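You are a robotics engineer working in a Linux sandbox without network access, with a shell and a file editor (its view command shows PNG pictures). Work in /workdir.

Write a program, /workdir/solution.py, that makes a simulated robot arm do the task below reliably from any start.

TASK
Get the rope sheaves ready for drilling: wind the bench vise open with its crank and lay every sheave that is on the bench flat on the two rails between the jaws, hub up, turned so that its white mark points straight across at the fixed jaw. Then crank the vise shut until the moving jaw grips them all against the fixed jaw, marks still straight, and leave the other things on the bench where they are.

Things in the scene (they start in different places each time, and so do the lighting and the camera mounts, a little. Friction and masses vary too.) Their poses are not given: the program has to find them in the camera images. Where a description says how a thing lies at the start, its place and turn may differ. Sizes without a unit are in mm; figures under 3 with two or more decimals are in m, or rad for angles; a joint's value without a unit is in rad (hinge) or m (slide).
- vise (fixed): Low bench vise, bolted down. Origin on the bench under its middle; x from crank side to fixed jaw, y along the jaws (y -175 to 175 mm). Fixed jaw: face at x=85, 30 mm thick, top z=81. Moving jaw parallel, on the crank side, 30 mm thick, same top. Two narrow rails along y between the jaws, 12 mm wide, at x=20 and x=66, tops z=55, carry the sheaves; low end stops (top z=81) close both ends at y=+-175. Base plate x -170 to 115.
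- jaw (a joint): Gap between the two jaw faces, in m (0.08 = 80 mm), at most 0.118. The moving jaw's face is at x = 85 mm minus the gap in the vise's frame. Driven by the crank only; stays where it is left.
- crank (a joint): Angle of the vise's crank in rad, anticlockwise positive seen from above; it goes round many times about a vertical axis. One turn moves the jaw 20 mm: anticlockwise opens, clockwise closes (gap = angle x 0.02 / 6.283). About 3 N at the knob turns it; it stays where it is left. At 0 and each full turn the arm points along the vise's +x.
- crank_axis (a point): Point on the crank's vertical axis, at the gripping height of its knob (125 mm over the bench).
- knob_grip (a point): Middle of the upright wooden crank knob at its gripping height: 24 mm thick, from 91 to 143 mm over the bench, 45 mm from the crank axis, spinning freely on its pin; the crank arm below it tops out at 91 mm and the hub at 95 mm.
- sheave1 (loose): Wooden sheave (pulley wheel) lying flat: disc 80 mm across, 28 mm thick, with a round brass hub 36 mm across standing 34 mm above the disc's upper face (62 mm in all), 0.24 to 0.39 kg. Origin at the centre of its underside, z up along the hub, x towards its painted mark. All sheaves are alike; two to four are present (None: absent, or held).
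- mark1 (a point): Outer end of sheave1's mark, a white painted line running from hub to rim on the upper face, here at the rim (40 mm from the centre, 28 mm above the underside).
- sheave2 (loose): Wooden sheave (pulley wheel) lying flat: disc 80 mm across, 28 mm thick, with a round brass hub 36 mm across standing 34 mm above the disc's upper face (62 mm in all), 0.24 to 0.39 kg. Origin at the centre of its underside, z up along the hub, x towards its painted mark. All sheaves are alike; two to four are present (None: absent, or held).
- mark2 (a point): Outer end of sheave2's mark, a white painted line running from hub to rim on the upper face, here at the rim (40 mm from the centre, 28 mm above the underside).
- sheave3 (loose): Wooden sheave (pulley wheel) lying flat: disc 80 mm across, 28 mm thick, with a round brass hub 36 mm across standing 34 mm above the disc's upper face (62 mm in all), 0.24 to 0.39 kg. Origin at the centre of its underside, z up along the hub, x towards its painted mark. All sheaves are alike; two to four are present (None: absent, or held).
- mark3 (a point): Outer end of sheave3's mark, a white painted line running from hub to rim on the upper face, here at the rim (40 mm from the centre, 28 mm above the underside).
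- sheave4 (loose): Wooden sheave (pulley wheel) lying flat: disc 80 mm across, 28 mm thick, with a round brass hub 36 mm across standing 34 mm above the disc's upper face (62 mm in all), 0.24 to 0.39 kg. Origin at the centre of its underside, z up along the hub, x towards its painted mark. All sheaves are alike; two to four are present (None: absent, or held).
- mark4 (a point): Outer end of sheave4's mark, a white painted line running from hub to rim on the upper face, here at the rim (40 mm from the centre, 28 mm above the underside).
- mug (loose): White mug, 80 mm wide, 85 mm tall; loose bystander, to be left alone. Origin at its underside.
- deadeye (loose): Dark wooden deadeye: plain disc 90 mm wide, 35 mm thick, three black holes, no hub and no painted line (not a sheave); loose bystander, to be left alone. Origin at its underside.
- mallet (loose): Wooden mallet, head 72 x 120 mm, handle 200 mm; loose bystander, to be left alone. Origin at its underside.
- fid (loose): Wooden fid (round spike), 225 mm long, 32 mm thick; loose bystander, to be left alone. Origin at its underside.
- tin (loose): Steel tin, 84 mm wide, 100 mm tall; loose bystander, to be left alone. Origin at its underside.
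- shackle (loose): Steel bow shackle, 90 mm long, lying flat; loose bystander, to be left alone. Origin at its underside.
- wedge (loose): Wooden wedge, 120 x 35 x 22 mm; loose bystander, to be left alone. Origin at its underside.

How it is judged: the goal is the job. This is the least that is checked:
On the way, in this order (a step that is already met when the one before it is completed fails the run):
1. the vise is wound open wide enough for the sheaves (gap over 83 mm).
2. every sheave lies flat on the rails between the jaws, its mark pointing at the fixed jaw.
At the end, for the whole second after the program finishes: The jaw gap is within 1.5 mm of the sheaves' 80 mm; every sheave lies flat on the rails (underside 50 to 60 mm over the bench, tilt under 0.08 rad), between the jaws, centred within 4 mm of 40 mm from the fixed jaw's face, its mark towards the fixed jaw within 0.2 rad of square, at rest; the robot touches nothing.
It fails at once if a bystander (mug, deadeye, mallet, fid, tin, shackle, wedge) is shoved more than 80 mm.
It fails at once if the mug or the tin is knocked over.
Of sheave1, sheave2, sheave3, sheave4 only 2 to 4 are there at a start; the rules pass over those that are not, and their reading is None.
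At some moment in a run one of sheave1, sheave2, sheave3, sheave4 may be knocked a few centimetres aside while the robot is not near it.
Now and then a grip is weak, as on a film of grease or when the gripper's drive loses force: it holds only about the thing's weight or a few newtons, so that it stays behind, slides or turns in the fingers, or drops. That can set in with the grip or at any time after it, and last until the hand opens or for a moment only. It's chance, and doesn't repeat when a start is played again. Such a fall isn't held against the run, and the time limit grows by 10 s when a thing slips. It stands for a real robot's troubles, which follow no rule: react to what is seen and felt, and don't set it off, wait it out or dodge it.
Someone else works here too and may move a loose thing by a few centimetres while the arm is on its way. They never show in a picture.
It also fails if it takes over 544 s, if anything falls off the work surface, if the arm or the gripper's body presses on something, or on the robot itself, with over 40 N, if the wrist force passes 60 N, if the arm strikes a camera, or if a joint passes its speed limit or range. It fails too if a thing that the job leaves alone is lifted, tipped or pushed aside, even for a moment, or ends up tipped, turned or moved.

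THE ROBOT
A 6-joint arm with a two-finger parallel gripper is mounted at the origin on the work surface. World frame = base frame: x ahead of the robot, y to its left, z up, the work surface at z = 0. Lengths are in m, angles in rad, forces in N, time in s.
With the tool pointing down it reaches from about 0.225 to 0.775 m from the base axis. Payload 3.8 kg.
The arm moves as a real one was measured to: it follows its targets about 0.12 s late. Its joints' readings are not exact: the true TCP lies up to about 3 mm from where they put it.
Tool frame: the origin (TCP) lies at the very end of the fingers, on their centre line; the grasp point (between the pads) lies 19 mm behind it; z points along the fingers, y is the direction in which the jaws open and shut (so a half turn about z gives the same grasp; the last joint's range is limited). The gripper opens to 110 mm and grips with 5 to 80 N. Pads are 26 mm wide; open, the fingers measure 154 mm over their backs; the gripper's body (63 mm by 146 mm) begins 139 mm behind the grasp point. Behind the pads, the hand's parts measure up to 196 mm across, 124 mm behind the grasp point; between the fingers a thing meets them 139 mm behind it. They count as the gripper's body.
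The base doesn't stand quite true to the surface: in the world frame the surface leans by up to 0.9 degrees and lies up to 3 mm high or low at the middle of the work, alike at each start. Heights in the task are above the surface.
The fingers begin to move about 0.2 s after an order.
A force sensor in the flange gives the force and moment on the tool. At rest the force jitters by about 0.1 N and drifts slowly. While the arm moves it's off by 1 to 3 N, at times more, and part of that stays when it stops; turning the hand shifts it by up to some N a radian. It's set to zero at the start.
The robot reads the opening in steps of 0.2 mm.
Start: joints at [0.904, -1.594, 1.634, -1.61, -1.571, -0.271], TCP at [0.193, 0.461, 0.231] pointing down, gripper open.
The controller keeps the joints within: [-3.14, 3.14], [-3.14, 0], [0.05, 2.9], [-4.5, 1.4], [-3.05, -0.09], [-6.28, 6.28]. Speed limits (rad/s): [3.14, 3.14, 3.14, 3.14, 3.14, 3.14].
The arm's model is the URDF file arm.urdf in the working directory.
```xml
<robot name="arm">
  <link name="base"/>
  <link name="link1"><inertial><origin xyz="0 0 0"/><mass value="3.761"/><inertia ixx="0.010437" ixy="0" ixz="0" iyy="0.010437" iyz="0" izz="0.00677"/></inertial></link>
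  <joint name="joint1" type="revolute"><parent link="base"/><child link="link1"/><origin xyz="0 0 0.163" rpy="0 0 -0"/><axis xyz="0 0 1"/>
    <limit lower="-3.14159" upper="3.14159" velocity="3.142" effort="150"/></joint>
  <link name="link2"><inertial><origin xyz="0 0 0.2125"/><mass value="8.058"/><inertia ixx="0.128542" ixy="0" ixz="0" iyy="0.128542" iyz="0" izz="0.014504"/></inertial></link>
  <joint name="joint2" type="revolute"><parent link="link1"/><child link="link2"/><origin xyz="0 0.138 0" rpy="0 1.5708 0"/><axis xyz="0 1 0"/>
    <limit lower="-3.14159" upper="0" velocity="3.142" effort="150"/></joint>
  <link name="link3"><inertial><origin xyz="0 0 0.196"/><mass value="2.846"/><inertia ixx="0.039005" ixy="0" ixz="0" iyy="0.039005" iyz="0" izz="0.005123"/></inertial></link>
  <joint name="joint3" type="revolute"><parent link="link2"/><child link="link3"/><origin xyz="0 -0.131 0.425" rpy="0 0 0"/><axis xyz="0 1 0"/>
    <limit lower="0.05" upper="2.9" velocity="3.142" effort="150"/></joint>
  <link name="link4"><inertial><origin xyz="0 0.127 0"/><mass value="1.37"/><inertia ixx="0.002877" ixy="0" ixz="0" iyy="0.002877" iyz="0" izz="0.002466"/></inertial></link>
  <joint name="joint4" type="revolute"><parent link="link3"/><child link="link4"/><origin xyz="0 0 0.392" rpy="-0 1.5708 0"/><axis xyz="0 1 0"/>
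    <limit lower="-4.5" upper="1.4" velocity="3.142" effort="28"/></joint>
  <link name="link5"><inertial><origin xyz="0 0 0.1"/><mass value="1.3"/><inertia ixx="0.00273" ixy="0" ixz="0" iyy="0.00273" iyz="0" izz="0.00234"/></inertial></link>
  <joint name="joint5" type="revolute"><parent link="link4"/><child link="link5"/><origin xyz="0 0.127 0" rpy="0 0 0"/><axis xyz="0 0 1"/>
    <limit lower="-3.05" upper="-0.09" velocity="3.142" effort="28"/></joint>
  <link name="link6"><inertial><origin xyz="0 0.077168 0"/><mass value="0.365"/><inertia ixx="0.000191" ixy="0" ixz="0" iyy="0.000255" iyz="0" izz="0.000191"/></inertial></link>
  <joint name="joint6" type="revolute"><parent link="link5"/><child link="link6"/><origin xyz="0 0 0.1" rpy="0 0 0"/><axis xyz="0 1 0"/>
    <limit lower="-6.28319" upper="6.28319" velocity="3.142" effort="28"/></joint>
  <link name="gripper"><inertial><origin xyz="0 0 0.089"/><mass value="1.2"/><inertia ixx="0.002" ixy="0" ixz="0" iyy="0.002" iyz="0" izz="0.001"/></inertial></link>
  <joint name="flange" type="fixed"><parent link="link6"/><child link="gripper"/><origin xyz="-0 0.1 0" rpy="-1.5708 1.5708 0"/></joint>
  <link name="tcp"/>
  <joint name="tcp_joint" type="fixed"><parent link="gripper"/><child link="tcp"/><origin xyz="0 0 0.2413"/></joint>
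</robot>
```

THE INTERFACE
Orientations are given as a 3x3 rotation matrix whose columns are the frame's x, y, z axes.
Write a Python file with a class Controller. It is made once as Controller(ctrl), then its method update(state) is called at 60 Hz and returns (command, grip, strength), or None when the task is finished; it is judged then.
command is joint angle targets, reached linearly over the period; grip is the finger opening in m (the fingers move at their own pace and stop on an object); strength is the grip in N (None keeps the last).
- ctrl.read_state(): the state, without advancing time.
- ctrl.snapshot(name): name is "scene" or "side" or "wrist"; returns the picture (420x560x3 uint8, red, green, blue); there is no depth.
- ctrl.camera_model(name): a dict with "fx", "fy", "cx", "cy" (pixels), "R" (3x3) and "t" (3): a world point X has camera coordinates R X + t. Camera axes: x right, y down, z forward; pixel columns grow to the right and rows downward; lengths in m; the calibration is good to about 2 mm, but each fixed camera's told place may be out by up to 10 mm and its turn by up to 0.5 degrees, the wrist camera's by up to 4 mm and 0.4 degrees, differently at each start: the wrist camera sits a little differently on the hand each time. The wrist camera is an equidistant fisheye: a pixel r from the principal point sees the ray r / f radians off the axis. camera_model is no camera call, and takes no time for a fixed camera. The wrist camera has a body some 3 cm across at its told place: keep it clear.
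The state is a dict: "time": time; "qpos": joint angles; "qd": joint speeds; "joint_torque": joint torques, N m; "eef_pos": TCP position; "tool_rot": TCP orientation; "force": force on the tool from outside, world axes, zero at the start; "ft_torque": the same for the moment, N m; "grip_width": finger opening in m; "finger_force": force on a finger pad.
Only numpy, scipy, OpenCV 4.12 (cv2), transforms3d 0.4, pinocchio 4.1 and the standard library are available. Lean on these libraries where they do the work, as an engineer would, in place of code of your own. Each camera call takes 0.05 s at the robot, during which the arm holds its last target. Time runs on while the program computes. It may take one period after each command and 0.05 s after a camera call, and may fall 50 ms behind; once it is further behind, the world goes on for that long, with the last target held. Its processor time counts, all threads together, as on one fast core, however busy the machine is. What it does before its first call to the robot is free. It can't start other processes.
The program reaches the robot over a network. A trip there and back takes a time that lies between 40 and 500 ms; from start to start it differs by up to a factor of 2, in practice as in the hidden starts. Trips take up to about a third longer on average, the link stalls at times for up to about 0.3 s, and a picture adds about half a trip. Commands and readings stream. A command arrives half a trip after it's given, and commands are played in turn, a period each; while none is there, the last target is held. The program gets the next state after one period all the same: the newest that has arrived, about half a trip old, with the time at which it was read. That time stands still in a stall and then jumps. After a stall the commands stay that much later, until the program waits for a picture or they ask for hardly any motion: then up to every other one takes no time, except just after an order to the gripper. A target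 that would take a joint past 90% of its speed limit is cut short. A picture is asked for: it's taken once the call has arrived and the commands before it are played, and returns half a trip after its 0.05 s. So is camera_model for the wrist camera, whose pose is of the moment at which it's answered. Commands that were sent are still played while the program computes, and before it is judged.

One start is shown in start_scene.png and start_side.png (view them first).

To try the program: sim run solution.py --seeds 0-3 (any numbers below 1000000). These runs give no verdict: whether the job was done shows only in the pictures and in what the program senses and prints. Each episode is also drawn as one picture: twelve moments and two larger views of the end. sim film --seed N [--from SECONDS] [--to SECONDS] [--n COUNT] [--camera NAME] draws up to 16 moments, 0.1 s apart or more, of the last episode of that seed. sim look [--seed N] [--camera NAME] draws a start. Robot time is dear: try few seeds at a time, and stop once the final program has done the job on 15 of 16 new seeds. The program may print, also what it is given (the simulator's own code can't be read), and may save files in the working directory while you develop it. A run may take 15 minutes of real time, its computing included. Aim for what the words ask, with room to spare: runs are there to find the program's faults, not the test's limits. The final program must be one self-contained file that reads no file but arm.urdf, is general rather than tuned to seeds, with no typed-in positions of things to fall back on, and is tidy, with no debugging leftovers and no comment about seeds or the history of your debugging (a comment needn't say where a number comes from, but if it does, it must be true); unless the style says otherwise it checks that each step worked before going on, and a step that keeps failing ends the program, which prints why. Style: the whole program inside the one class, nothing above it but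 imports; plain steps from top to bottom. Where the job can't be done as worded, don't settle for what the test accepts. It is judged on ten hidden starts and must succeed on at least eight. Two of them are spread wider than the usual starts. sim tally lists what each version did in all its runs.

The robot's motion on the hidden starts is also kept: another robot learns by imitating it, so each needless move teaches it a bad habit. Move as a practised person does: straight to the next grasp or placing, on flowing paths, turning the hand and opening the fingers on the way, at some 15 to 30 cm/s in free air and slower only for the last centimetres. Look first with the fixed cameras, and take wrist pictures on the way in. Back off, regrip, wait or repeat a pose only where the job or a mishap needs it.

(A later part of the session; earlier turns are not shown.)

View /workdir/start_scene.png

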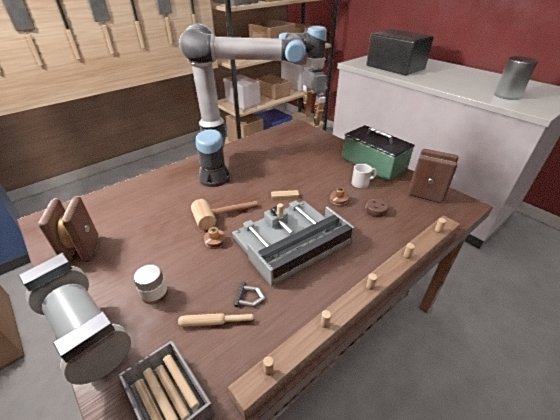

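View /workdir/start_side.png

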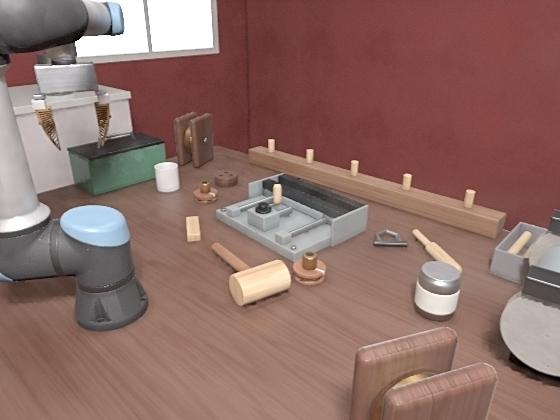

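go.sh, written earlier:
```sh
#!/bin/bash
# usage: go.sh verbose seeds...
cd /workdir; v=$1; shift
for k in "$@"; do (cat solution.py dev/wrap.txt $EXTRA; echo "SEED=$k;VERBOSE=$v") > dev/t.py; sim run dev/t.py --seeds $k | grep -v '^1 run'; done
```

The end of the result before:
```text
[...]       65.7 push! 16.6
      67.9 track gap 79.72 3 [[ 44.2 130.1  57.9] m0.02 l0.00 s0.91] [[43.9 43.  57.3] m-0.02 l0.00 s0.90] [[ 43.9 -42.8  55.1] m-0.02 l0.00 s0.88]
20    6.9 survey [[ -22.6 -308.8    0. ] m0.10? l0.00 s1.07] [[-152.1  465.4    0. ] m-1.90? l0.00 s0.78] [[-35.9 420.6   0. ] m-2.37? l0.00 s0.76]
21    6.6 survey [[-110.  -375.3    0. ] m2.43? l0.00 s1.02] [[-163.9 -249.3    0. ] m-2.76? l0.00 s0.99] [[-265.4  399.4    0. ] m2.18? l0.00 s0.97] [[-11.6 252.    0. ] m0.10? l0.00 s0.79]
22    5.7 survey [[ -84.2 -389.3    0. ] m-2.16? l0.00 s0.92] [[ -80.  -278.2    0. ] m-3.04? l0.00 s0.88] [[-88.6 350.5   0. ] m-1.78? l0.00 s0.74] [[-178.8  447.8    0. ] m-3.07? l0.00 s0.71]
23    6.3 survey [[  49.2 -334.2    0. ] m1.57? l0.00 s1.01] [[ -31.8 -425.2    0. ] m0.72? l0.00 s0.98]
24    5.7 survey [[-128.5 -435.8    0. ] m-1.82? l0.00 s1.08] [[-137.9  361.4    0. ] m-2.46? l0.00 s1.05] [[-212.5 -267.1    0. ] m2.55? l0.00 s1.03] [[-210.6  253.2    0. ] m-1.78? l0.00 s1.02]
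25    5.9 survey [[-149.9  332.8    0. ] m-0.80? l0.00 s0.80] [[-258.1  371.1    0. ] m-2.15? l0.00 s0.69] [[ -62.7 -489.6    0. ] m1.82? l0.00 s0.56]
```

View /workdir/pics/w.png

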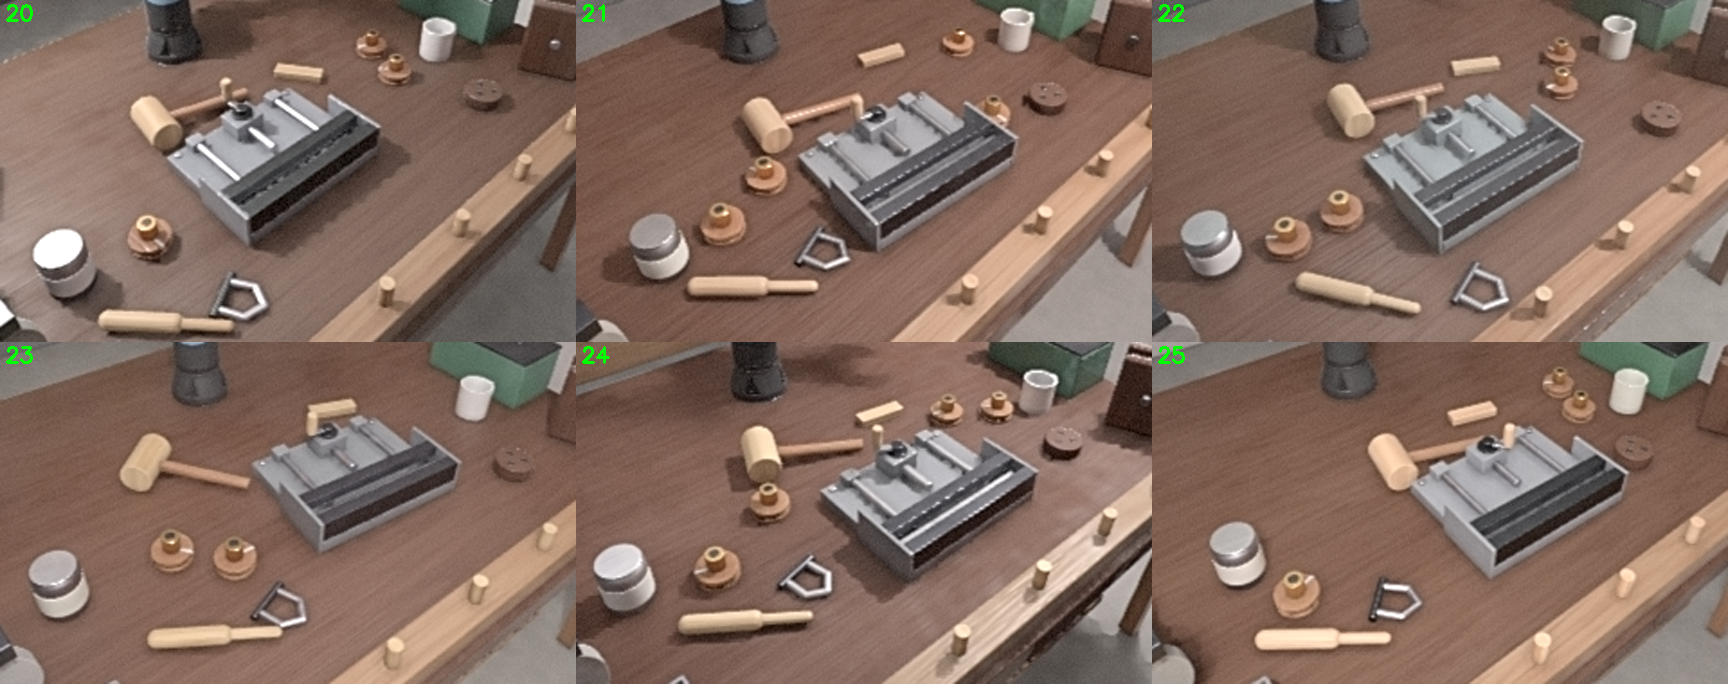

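```bash
cd /workdir; cat > dev/t3.py <<'E'
from replay import *
import glob,re
K=sorted(int(re.findall(r'\d+',f)[0]) for f in glob.glob('data/run*.pkl'))
for k in K:
    P=pickle.load(open(f'data/run{k}.pkl','rb'))['pics'];st=[];kn=[]
    for c,v,im,s_ in views(k):
        h=c.vise.actInv(s_['eef_pos'])
        for s in c.sheaves_below(v,False,None):
            if s_['grip_width']>.045 and (c.on_rails(s) and h[2]>.2 and abs(h[1])<.01 or np.linalg.norm((s.place-h)[:2])<.07) and not s.lean.any():
                p=c.paint(v,s.place);st.append([s.score,p.max(),-np.roll(p,-p.argmax())[25:-25].max()])
    V=[c.make_view([p for p in P if p[0]==n][0][1],m:=[p for p in P if p[0]=='model' and p[1]==n][0][2],pin.SE3(m['R'],m['t']),False) for n in('scene','side')]
    c.sheaves=[];c.LIKELY=0;c.survey(V)
    print(k,np.min(st,0),'|',*['%.2f(%.2f,%.2f)'%(s.score,*[c.sight_sheave(v,s.place)[0] for v in V]) for s in c.sheaves[:6]])
E
OMP_NUM_THREADS=1 python3 -W ignore dev/t3.py
```

```text
0 [ 0.886  0.468 -0.039] | 0.98(0.92,1.03) 0.92(0.86,0.98) 0.92(0.93,0.91) 0.31(0.39,0.18) 0.22(0.14,0.34) 0.18(0.17,0.20)
1 [ 0.865  0.391 -0.04 ] | 1.15(1.17,1.11) 1.09(1.15,1.02) 1.03(1.02,1.03) 1.02(1.08,0.95) 0.22(0.04,0.37) 0.20(0.12,0.32)
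2 [ 0.894  0.505 -0.059] | 1.07(1.08,1.07) 0.82(0.75,0.88) 0.21(0.19,0.24) 0.18(0.10,0.26) 0.17(0.06,0.28) 0.17(0.34,0.29)
3 [ 0.846  0.342 -0.093] | 0.96(0.86,1.05) 0.93(0.67,1.19) 0.26(0.11,0.43) 0.19(0.09,0.27) 0.18(0.02,0.31) 0.16(0.18,0.17)
4 [ 0.88   0.326 -0.065] | 0.91(0.97,0.84) 0.90(0.83,0.98) 0.85(0.88,0.82) 0.23(0.23,0.25) 0.17(0.10,0.25) 0.16(0.17,0.16)
5 [ 0.844  0.428 -0.033] | 0.98(1.09,0.87) 0.95(0.85,1.05) 0.87(0.69,1.07) 0.22(0.10,0.36) 0.22(0.21,0.24) 0.17(0.25,0.08)
6 [ 0.82   0.507 -0.078] | 1.06(1.05,1.05) 0.92(0.86,0.98) 0.21(0.29,0.18) 0.21(0.08,0.26) 0.20(0.18,0.21) 0.17(0.17,0.30)
8 [ 0.86   0.29  -0.085] | 0.79(0.66,0.91) 0.76(0.66,0.86) 0.65(0.65,0.65) 0.57(0.50,0.66) 0.30(0.48,0.13) 0.26(0.28,0.24)
10 [ 0.886  0.321 -0.051] | 0.98(0.89,1.07) 0.84(0.78,0.90) 0.74(0.77,0.71) 0.25(0.06,0.44) 0.19(0.27,0.12) 0.18(0.02,0.34)
11 [ 0.828  0.375 -0.043] | 1.04(1.13,0.93) 0.82(1.04,0.60) 0.76(0.95,0.56) 0.19(0.35,0.04) 0.14(0.18,0.08) 0.11(0.05,0.17)
20 [ 0.856  0.415 -0.065] | 1.07(1.06,1.08) 0.78(0.76,0.81) 0.75(0.75,0.76) 0.22(0.33,0.14) 0.16(0.06,0.26) 0.13(0.17,0.15)
21 [ 0.875  0.21  -0.086] | 1.02(0.84,1.20) 0.99(0.77,1.20) 0.97(0.94,1.01) 0.79(0.58,1.00) 0.35(0.34,0.35) 0.31(0.10,0.44)
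22 [ 0.87   0.313 -0.056] | 0.92(0.83,1.02) 0.88(0.77,0.98) 0.74(0.65,0.83) 0.71(0.58,0.84) 0.16(0.17,0.21) 0.13(0.15,0.24)
23 [ 0.87   0.383 -0.094] | 1.01(1.01,1.00) 0.98(0.86,1.10) 0.28(0.45,0.12) 0.19(0.02,0.35) 0.18(0.05,0.32) 0.16(0.11,0.24)
24 [ 0.825  0.34  -0.151] | 1.08(1.08,1.09) 1.05(1.12,0.99) 1.03(0.94,1.14) 1.02(1.00,1.05) 0.20(0.01,0.45) 0.16(0.17,0.15)
25 [ 0.888  0.359 -0.079] | 0.80(0.73,0.86) 0.69(0.62,0.76) 0.56(0.95,0.11) 0.30(0.50,0.08) 0.23(0.10,0.37) 0.21(0.03,0.37)
```

```bash
cd /workdir; PYTHONPATH=dev python3 - <<'E'
from ed import *
R("= 0.45, 0.55, 0.68","= 0.42, 0.55, 0.68")
R("paint.max() > 0.2","paint.max() > 0.13")
R("paint = sum(self.paint(v, place) for v, place in zip(views, places))","paint = sum(score * self.paint(v, place) for v, (score, place) in zip(views, sightings))\n            overall = max(scores.mean(), scores.max() - 0.18)  # one camera's view may be blocked")
R("score=scores.mean()))","score=overall))")
R("self.nearest(seen, s.place, 0.07)","self.nearest(seen, s.place, 0.074)")
R('''            raise RuntimeError("the thing in the fingers does not look like a sheave")
''','''            held = SimpleNamespace(place=self.hand()[:3] - (0, 0, self.HUB_GRIP_Z), lean=np.zeros(2), marked=False)
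''')
R("range(14)","range(20)")
R("self.seated(s, 0.10)","self.seated(s, 0.09)")
R("        return self.fit(view, lambda shift: outline + shift, np.zeros(3), (0.003, 0.003, 0.003))","        _, guess = self.slide(view, outline, 0.005, 0.0005)\n        return self.fit(view, lambda shift: outline + shift, guess, (0.003, 0.003, 0.003))")
R(" * (np.abs(misses) < reach) * self.sample(view.clear, pixels)"," * (np.abs(misses) < reach)\n            trust *= self.sample(view.clear, pixels)")
R('''    def grip_lost(self):
''','''    def grip_lost(self):
        """Whether the fingers have closed on nothing; notes where the hand was while they had not."""
''')
R('''"""Close the fingers; returns whether they stopped on something of this width."""''','''"""Close the fingers; returns whether they stopped on something of this width.

        They are sent only a little closer than that, so that if it drops they do not come down on its top.
        """''')
R("finding the sheaves\n","""finding the sheaves
    # A sheave has a place (its underside), a lean (zero if it lies flat), a mark direction and a match score;
    # `marked` says that its mark was plainly seen, `fresh` that it was in the latest wrist picture.
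""")
E
cat > dev/t4.py <<'E'
from replay import *
for k in (0,1,2,3,4,5,6,8,10,11,20,21,22,23,24,25):
    g=views(k);next(g);c=next(g)[0];print(k,(np.ravel(c.mount_errors)*1e3).round(1))
E
python3 dev/t4.py; awk 'length>120' solution.py
```

```text
0 [ 2.5 -1.8 -0.3  2.7 -1.8 -0.1]
1 [2.2 1.9 0.7 2.2 2.  1.2]
2 [ 1.9 -1.2  1.5  2.9 -1.1  0.5]
3 [-0.1 -0.8 -0.8  0.2 -0.7 -1.3]
4 [-0.4 -0.9  3.9 -1.5 -1.2  2.7]
5 [-3.  -1.9  2.2 -2.4 -1.6  2.3]
6 [ 1.  -2.  -1.8  0.2 -2.2 -2.5]
8 [ 1.4 -0.1 -0.1  1.3 -0.1  0.9]
10 [2.6 1.7 2.6 2.7 1.9 3.3]
11 [ 3.6 -2.2  2.2  3.3 -2.8  2.2]
20 [ 0.5 -1.4 -1.4  0.6 -1.5 -0.3]
21 [-0.9 -1.7  0.2 -1.  -1.3 -0.7]
22 [ 1.5 -1.9  2.6  1.7 -1.5  2.1]
23 [ 2.  -1.6 -1.5  1.2 -1.1 -0.3]
24 [-4.1  2.3  1.6 -3.   2.5  2.3]
25 [2.4 1.4 0.8 2.1 1.6 1.6]
```

```bash
cd /workdir; sed -i 's/so that if it drops they do not come down on its top\./so that they do not shut above it if it drops./' solution.py
cat > dev/ends.py <<'E'
import sys,glob,cv2,numpy as np,os
I=[]
for k in sys.argv[1:]:
    f=max(glob.glob(f'/workdir/pics/film_*_{k}.png'),key=os.path.getmtime);im=cv2.imread(f)
    a,b=[cv2.resize(x[75:195,50:240],(380,240),interpolation=cv2.INTER_CUBIC) for x in(im[:225,:300],im[450:675,900:])]
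    I.append(cv2.putText(np.hstack([a,b,im[730:970,100:500],im[800:1040,720:1130]]),k,(5,20),0,.7,(0,255,0),2))
cv2.imwrite('/workdir/pics/e.png',np.vstack(I))
E
sim run solution.py --seeds 100-107 | grep -v 'printed\|drawn'; python3 dev/ends.py $(seq 100 107)
```

View /workdir/pics/e.png

```text
seed 100: ran (60.69 s, 2.11 s of it while the program computed)
  peaks (forces smoothed over 0.04 s; joint_speed as a share of its limit): {'wrist_N': 18.86, 'joint_speed': 0.77}; upsets: ['sheave3 knocked at 8.7 s']
    Done: 3 sheaves are gripped, marks towards the fixed jaw.
seed 101: ran (69.28 s, 2.4 s of it while the program computed)
  peaks (forces smoothed over 0.04 s; joint_speed as a share of its limit): {'wrist_N': 20.53, 'joint_speed': 0.61}; upsets: ['sheave1 knocked at 32.5 s']
    Done: 4 sheaves are gripped, marks towards the fixed jaw.
seed 102: ran (47.12 s, 1.7 s of it while the program computed)
  peaks (forces smoothed over 0.04 s; joint_speed as a share of its limit): {'wrist_N': 20.95, 'joint_speed': 0.4}; upsets: ['sheave2 knocked at 11.5 s', 'sheave1 was moved 26 mm at 16.8 s']
    Done: 2 sheaves are gripped, marks towards the fixed jaw.
seed 103: ran (54.93 s, 1.99 s of it while the program computed)
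  peaks (forces smoothed over 0.04 s; joint_speed as a share of its limit): {'wrist_N': 19.41, 'joint_speed': 0.67}; upsets: ['sheave2 knocked at 34.7 s', 'sheave1 was moved 18 mm at 35.2 s']
    Done: 3 sheaves are gripped, marks towards the fixed jaw.
seed 104: ran (47.25 s, 1.75 s of it while the program computed)
  peaks (forces smoothed over 0.04 s; joint_speed as a share of its limit): {'wrist_N': 38.64, 'joint_speed': 0.69}; upsets: ['sheave1 knocked at 31.0 s']
    Done: 2 sheaves are gripped, marks towards the fixed jaw.
seed 105: ran (58.98 s, 1.84 s of it while the program computed)
  peaks (forces smoothed over 0.04 s; joint_speed as a share of its limit): {'wrist_N': 19.06, 'joint_speed': 0.7}; upsets: ['sheave2 knocked at 31.1 s', 'sheave1 was moved 29 mm at 38.6 s']
    Done: 3 sheaves are gripped, marks towards the fixed jaw.
seed 106: ran (63.69 s, 2.58 s of it while the program computed)
  peaks (forces smoothed over 0.04 s; joint_speed as a share of its limit): {'wrist_N': 20.16, 'joint_speed': 0.69}; upsets: ['sheave2 knocked at 48.1 s']
    Done: 4 sheaves are gripped, marks towards the fixed jaw.
seed 107: ran (67.83 s, 2.59 s of it while the program computed)
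  peaks (forces smoothed over 0.04 s; joint_speed as a share of its limit): {'wrist_N': 20.64, 'joint_speed': 0.51}; upsets: ['sheave2 knocked at 54.7 s']
    Done: 4 sheaves are gripped, marks towards the fixed jaw.
8 run
```

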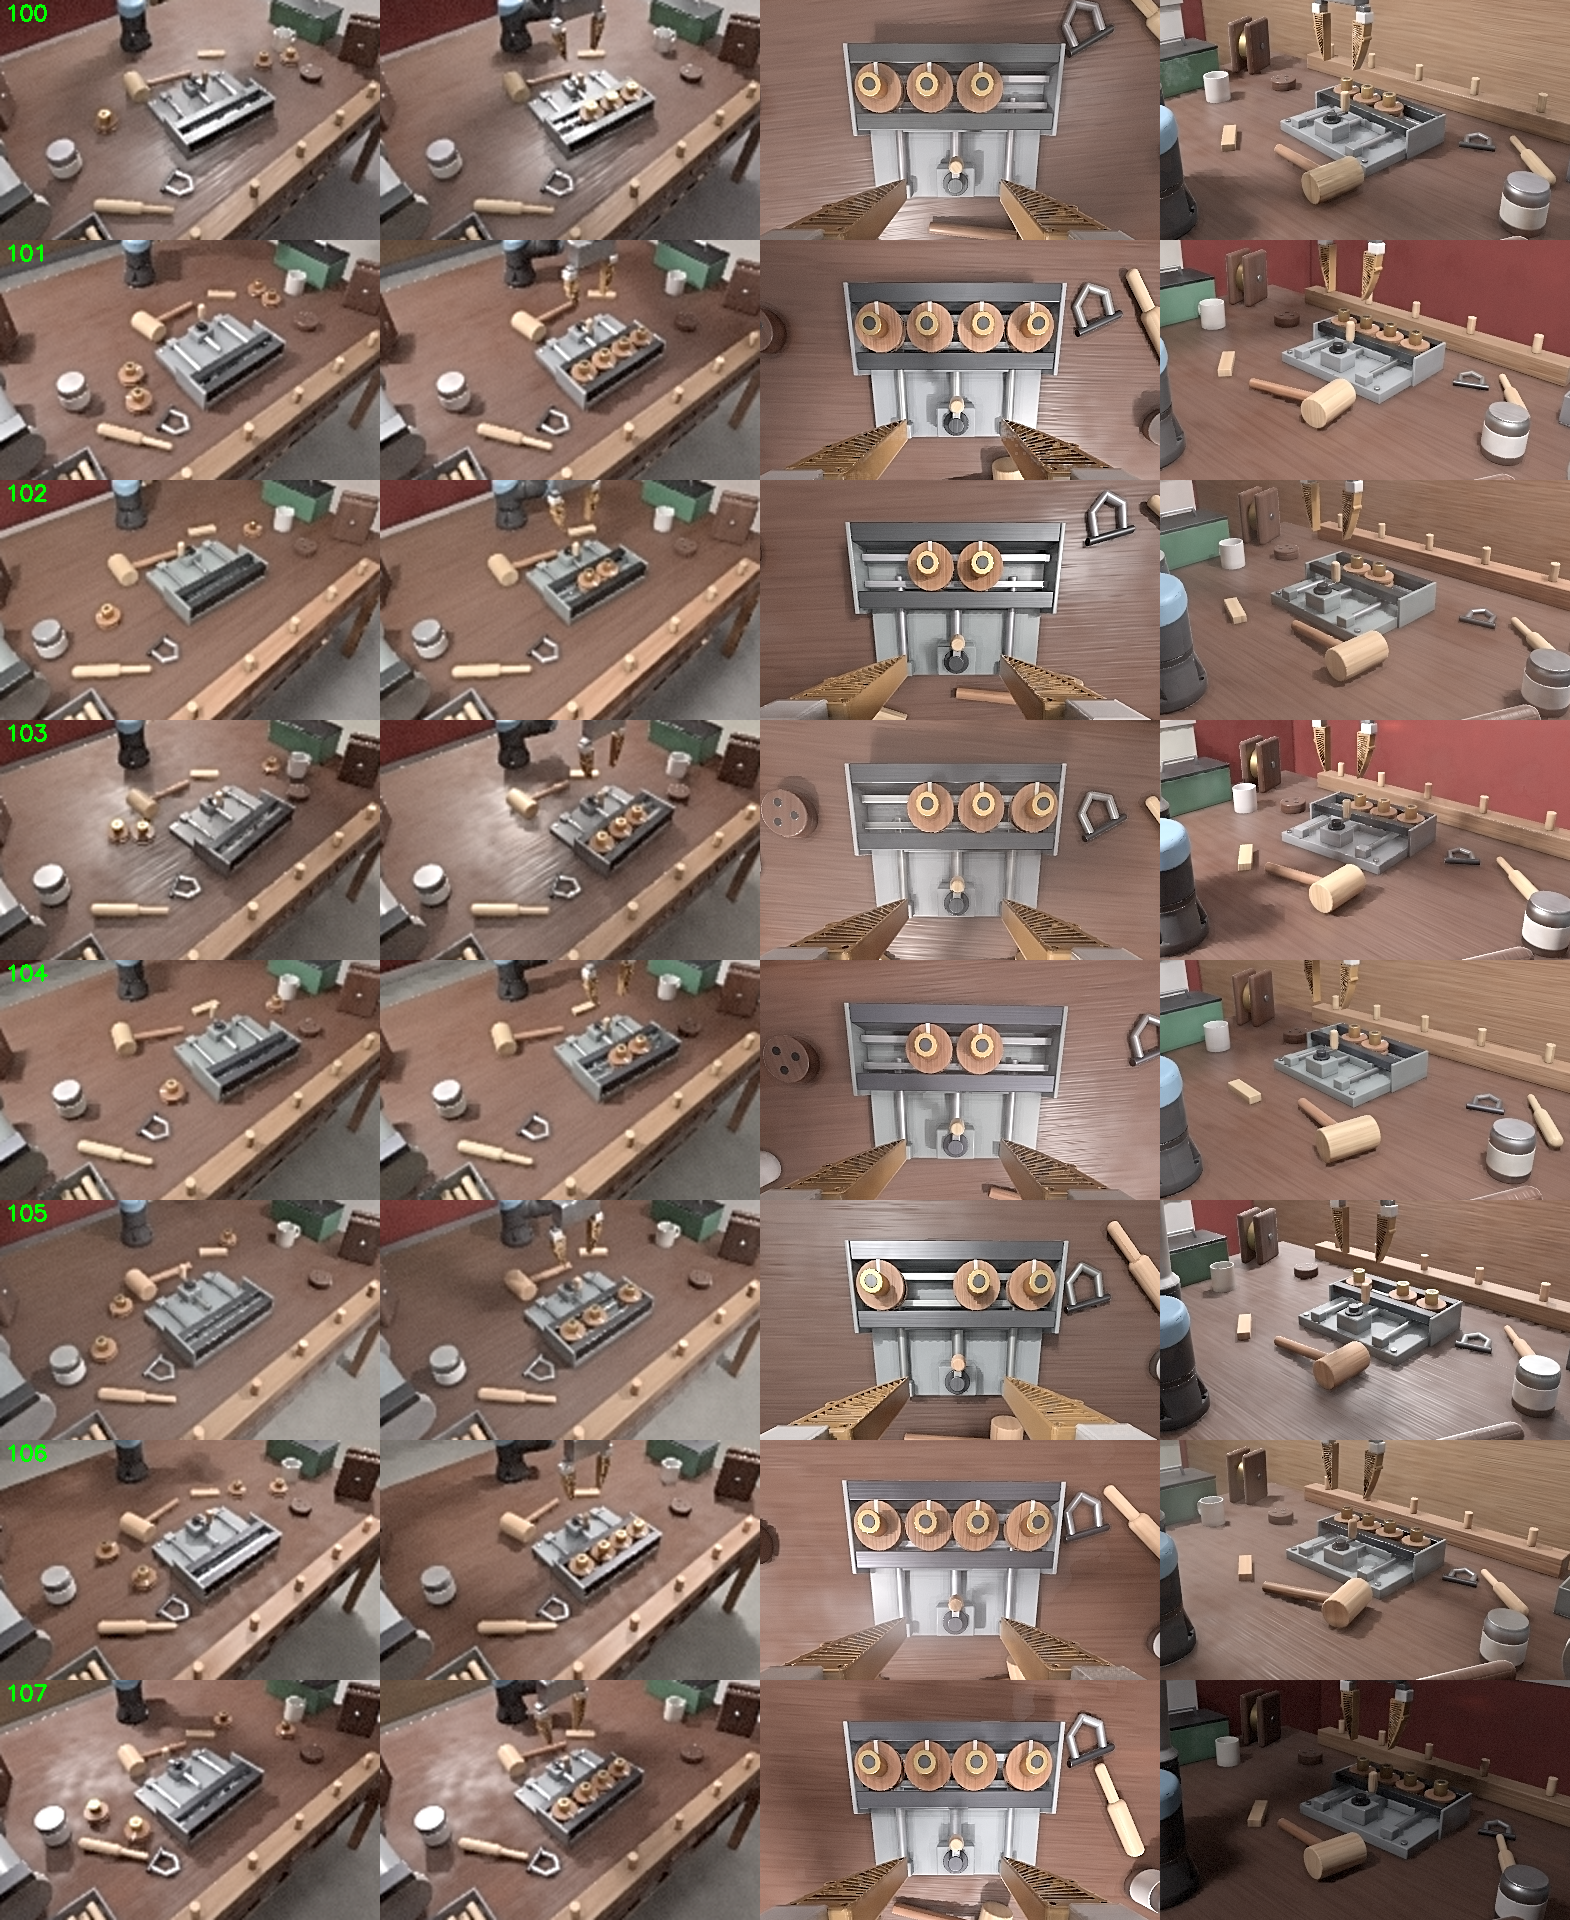

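```bash
cd /workdir; python3 - <<'E'
import glob,cv2,numpy as np
I=[]
for k in range(100,108):
    im=cv2.imread(glob.glob(f'pics/film_*_{k}.png')[0]);a,b=im[:225,:300],im[450:675,900:]
    I.append(cv2.resize(np.clip(cv2.absdiff(a,b)[75:195,50:240]*4.,0,255).astype('u1'),None,fx=3,fy=3,interpolation=0))
    if k==104: e=cv2.resize(np.hstack([a[75:115,180:212],b[75:115,180:211]]),(570,360),interpolation=cv2.INTER_CUBIC)
I.append(e);cv2.imwrite('pics/z.png',np.vstack([np.hstack(I[i:i+3]) for i in(0,3,6)]))
E
cp $(sim film --seed 104 --from 17 --to 40 --n 16 --camera wrist | grep -o '/workdir.*png') pics/z2.png
```

View /workdir/pics/z.png

View /workdir/pics/z2.png

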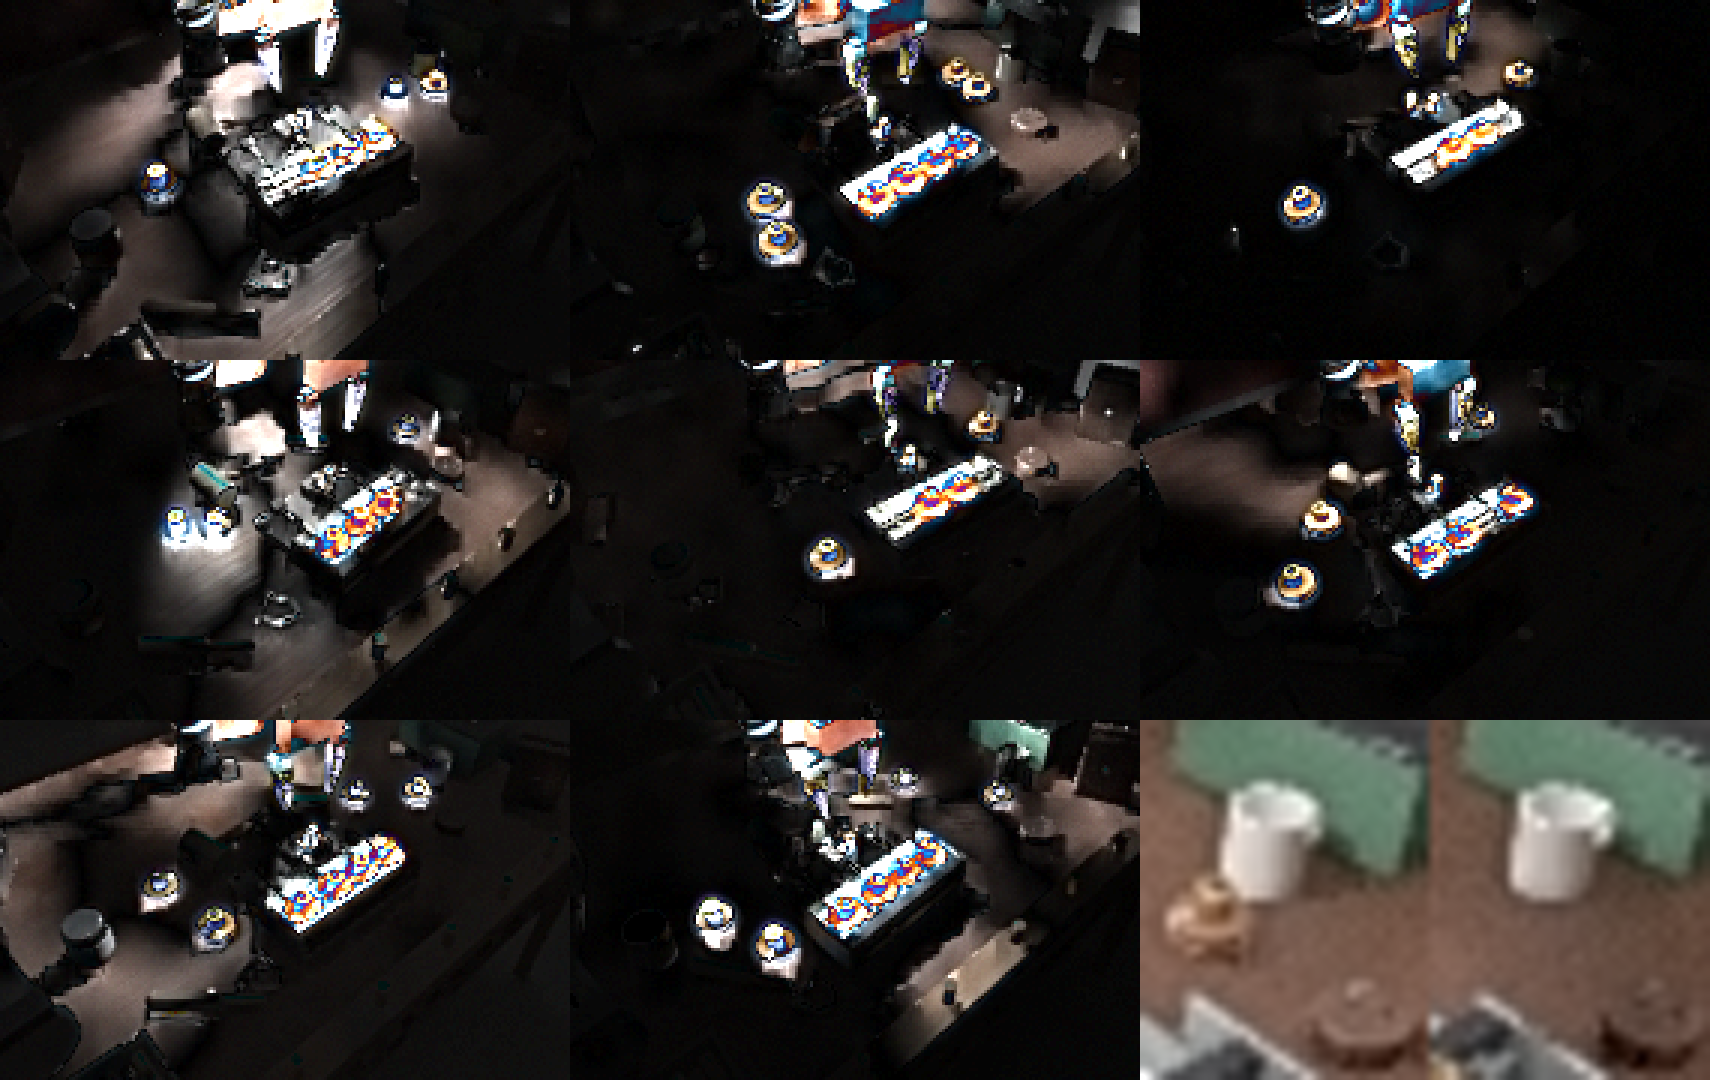

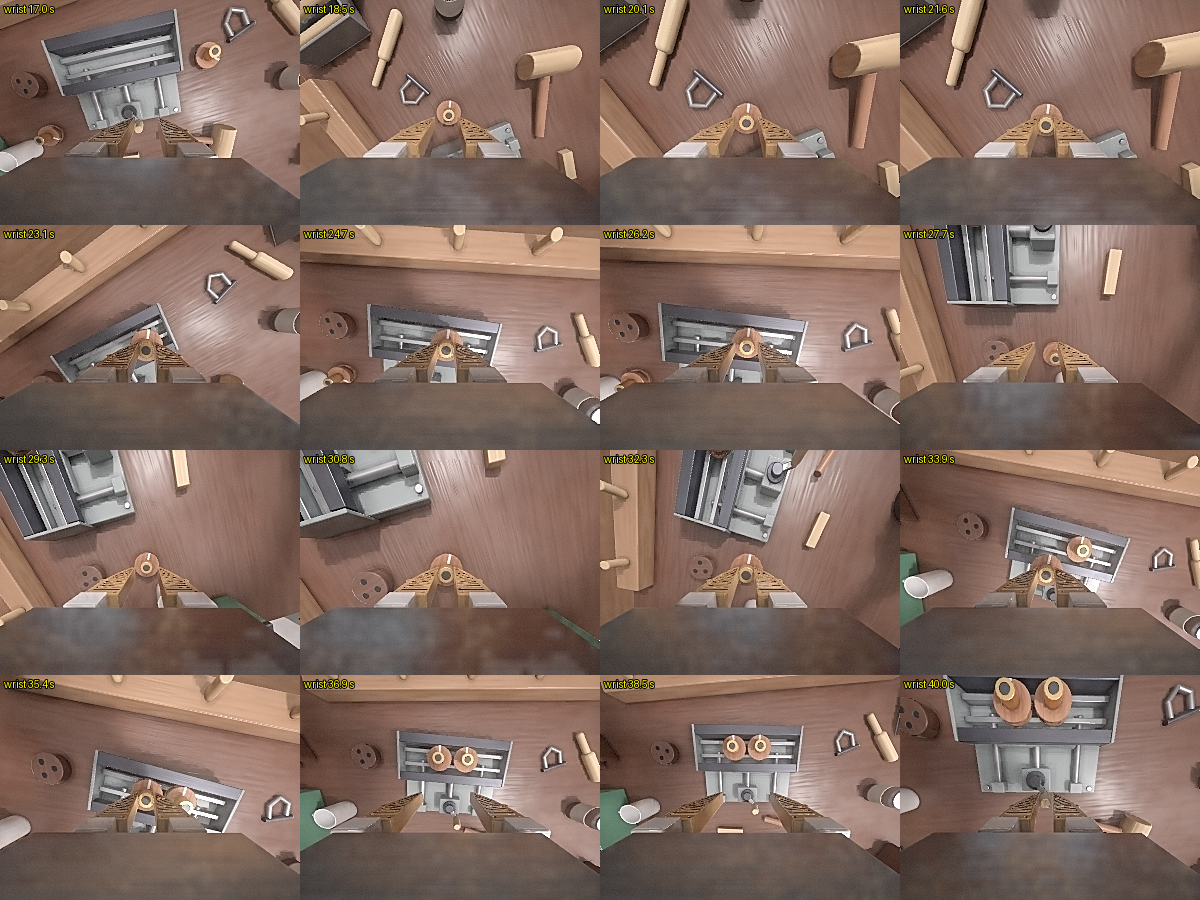

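```bash
cd /workdir; dev/go.sh 1 104; python3 dev/plot.py 104
```

View /workdir/pics/p.png

```text
seed 104: ran (47.3 s, 1.83 s of it while the program computed)
  peaks (forces smoothed over 0.04 s; joint_speed as a share of its limit): {'wrist_N': 32.42, 'joint_speed': 0.68}; upsets: ['sheave1 knocked at 31.0 s']
  printed:
    Done: 2 sheaves are gripped, marks towards the fixed jaw.
       6.6 survey [[  -3.3 -283.2    0. ] m-2.16? l0.00 s0.97] [[-148.9  330.7    0. ] m-2.09? l0.00 s0.72]
       6.6 track gap 29.67 2 [[  -2.6 -289.6    1.8] m-2.16? l0.00 s0.89] [[-157.7  333.9    6.6] m-1.99 l0.00 s0.83]
       9.2 grasp 0.0264
      18.6 track gap 92.00 2 [[  -7.3 -290.4    2.7] m-2.13 l0.00 s0.90]
      20.7 grasp 0.03454
      23.9 recentre [-2.085 -0.146 -0.001] 0.006
      23.9 held [[ 41.6 -43.2 101. ] m0.00 l0.00 s0.83] off [ -0.3  -0.1 -36. ] jaw [ 0.311 -0.429 -0.149]
      23.9 track gap 92.00 1
      28.5 track gap 92.00 2 [[-152.1  340.8    4.1] m-2.08 l0.00 s0.90]
      30.6 grasp 0.03542
      33.8 recentre [ 1.845 -1.269 -0.001] -0.003
      33.8 held [[-21.6  44.3 137. ] m-0.02 l0.00 s0.83] off [  0.3   0.1 -36. ] jaw [ 0.291 -0.364 -0.5  ]
      33.8 track gap 92.00 1 [[ 43.7 -42.2  58.9] m0.00 l0.00 s0.91]
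      37.6 recentre [-1.376  1.337  0.   ] -0.001
      37.6 track gap 92.06 2 [[41.5 43.5 59.5] m0.03 l0.00 s0.90] [[ 43.8 -42.4  59.2] m0.00 l0.00 s0.89]
      40.1 grasp 0.02398
      43.4 push! 14.8
      45.6 recentre [0.171 0.57  0.   ] 0.001
      45.6 track gap 79.67 2 [[ 44.1 -42.6  59.1] m0.02 l0.00 s0.90] [[45.  43.4 59.3] m0.03 l0.00 s0.90]
seed 104 drawn, picture: /workdir/pics/film_48_104.png
```

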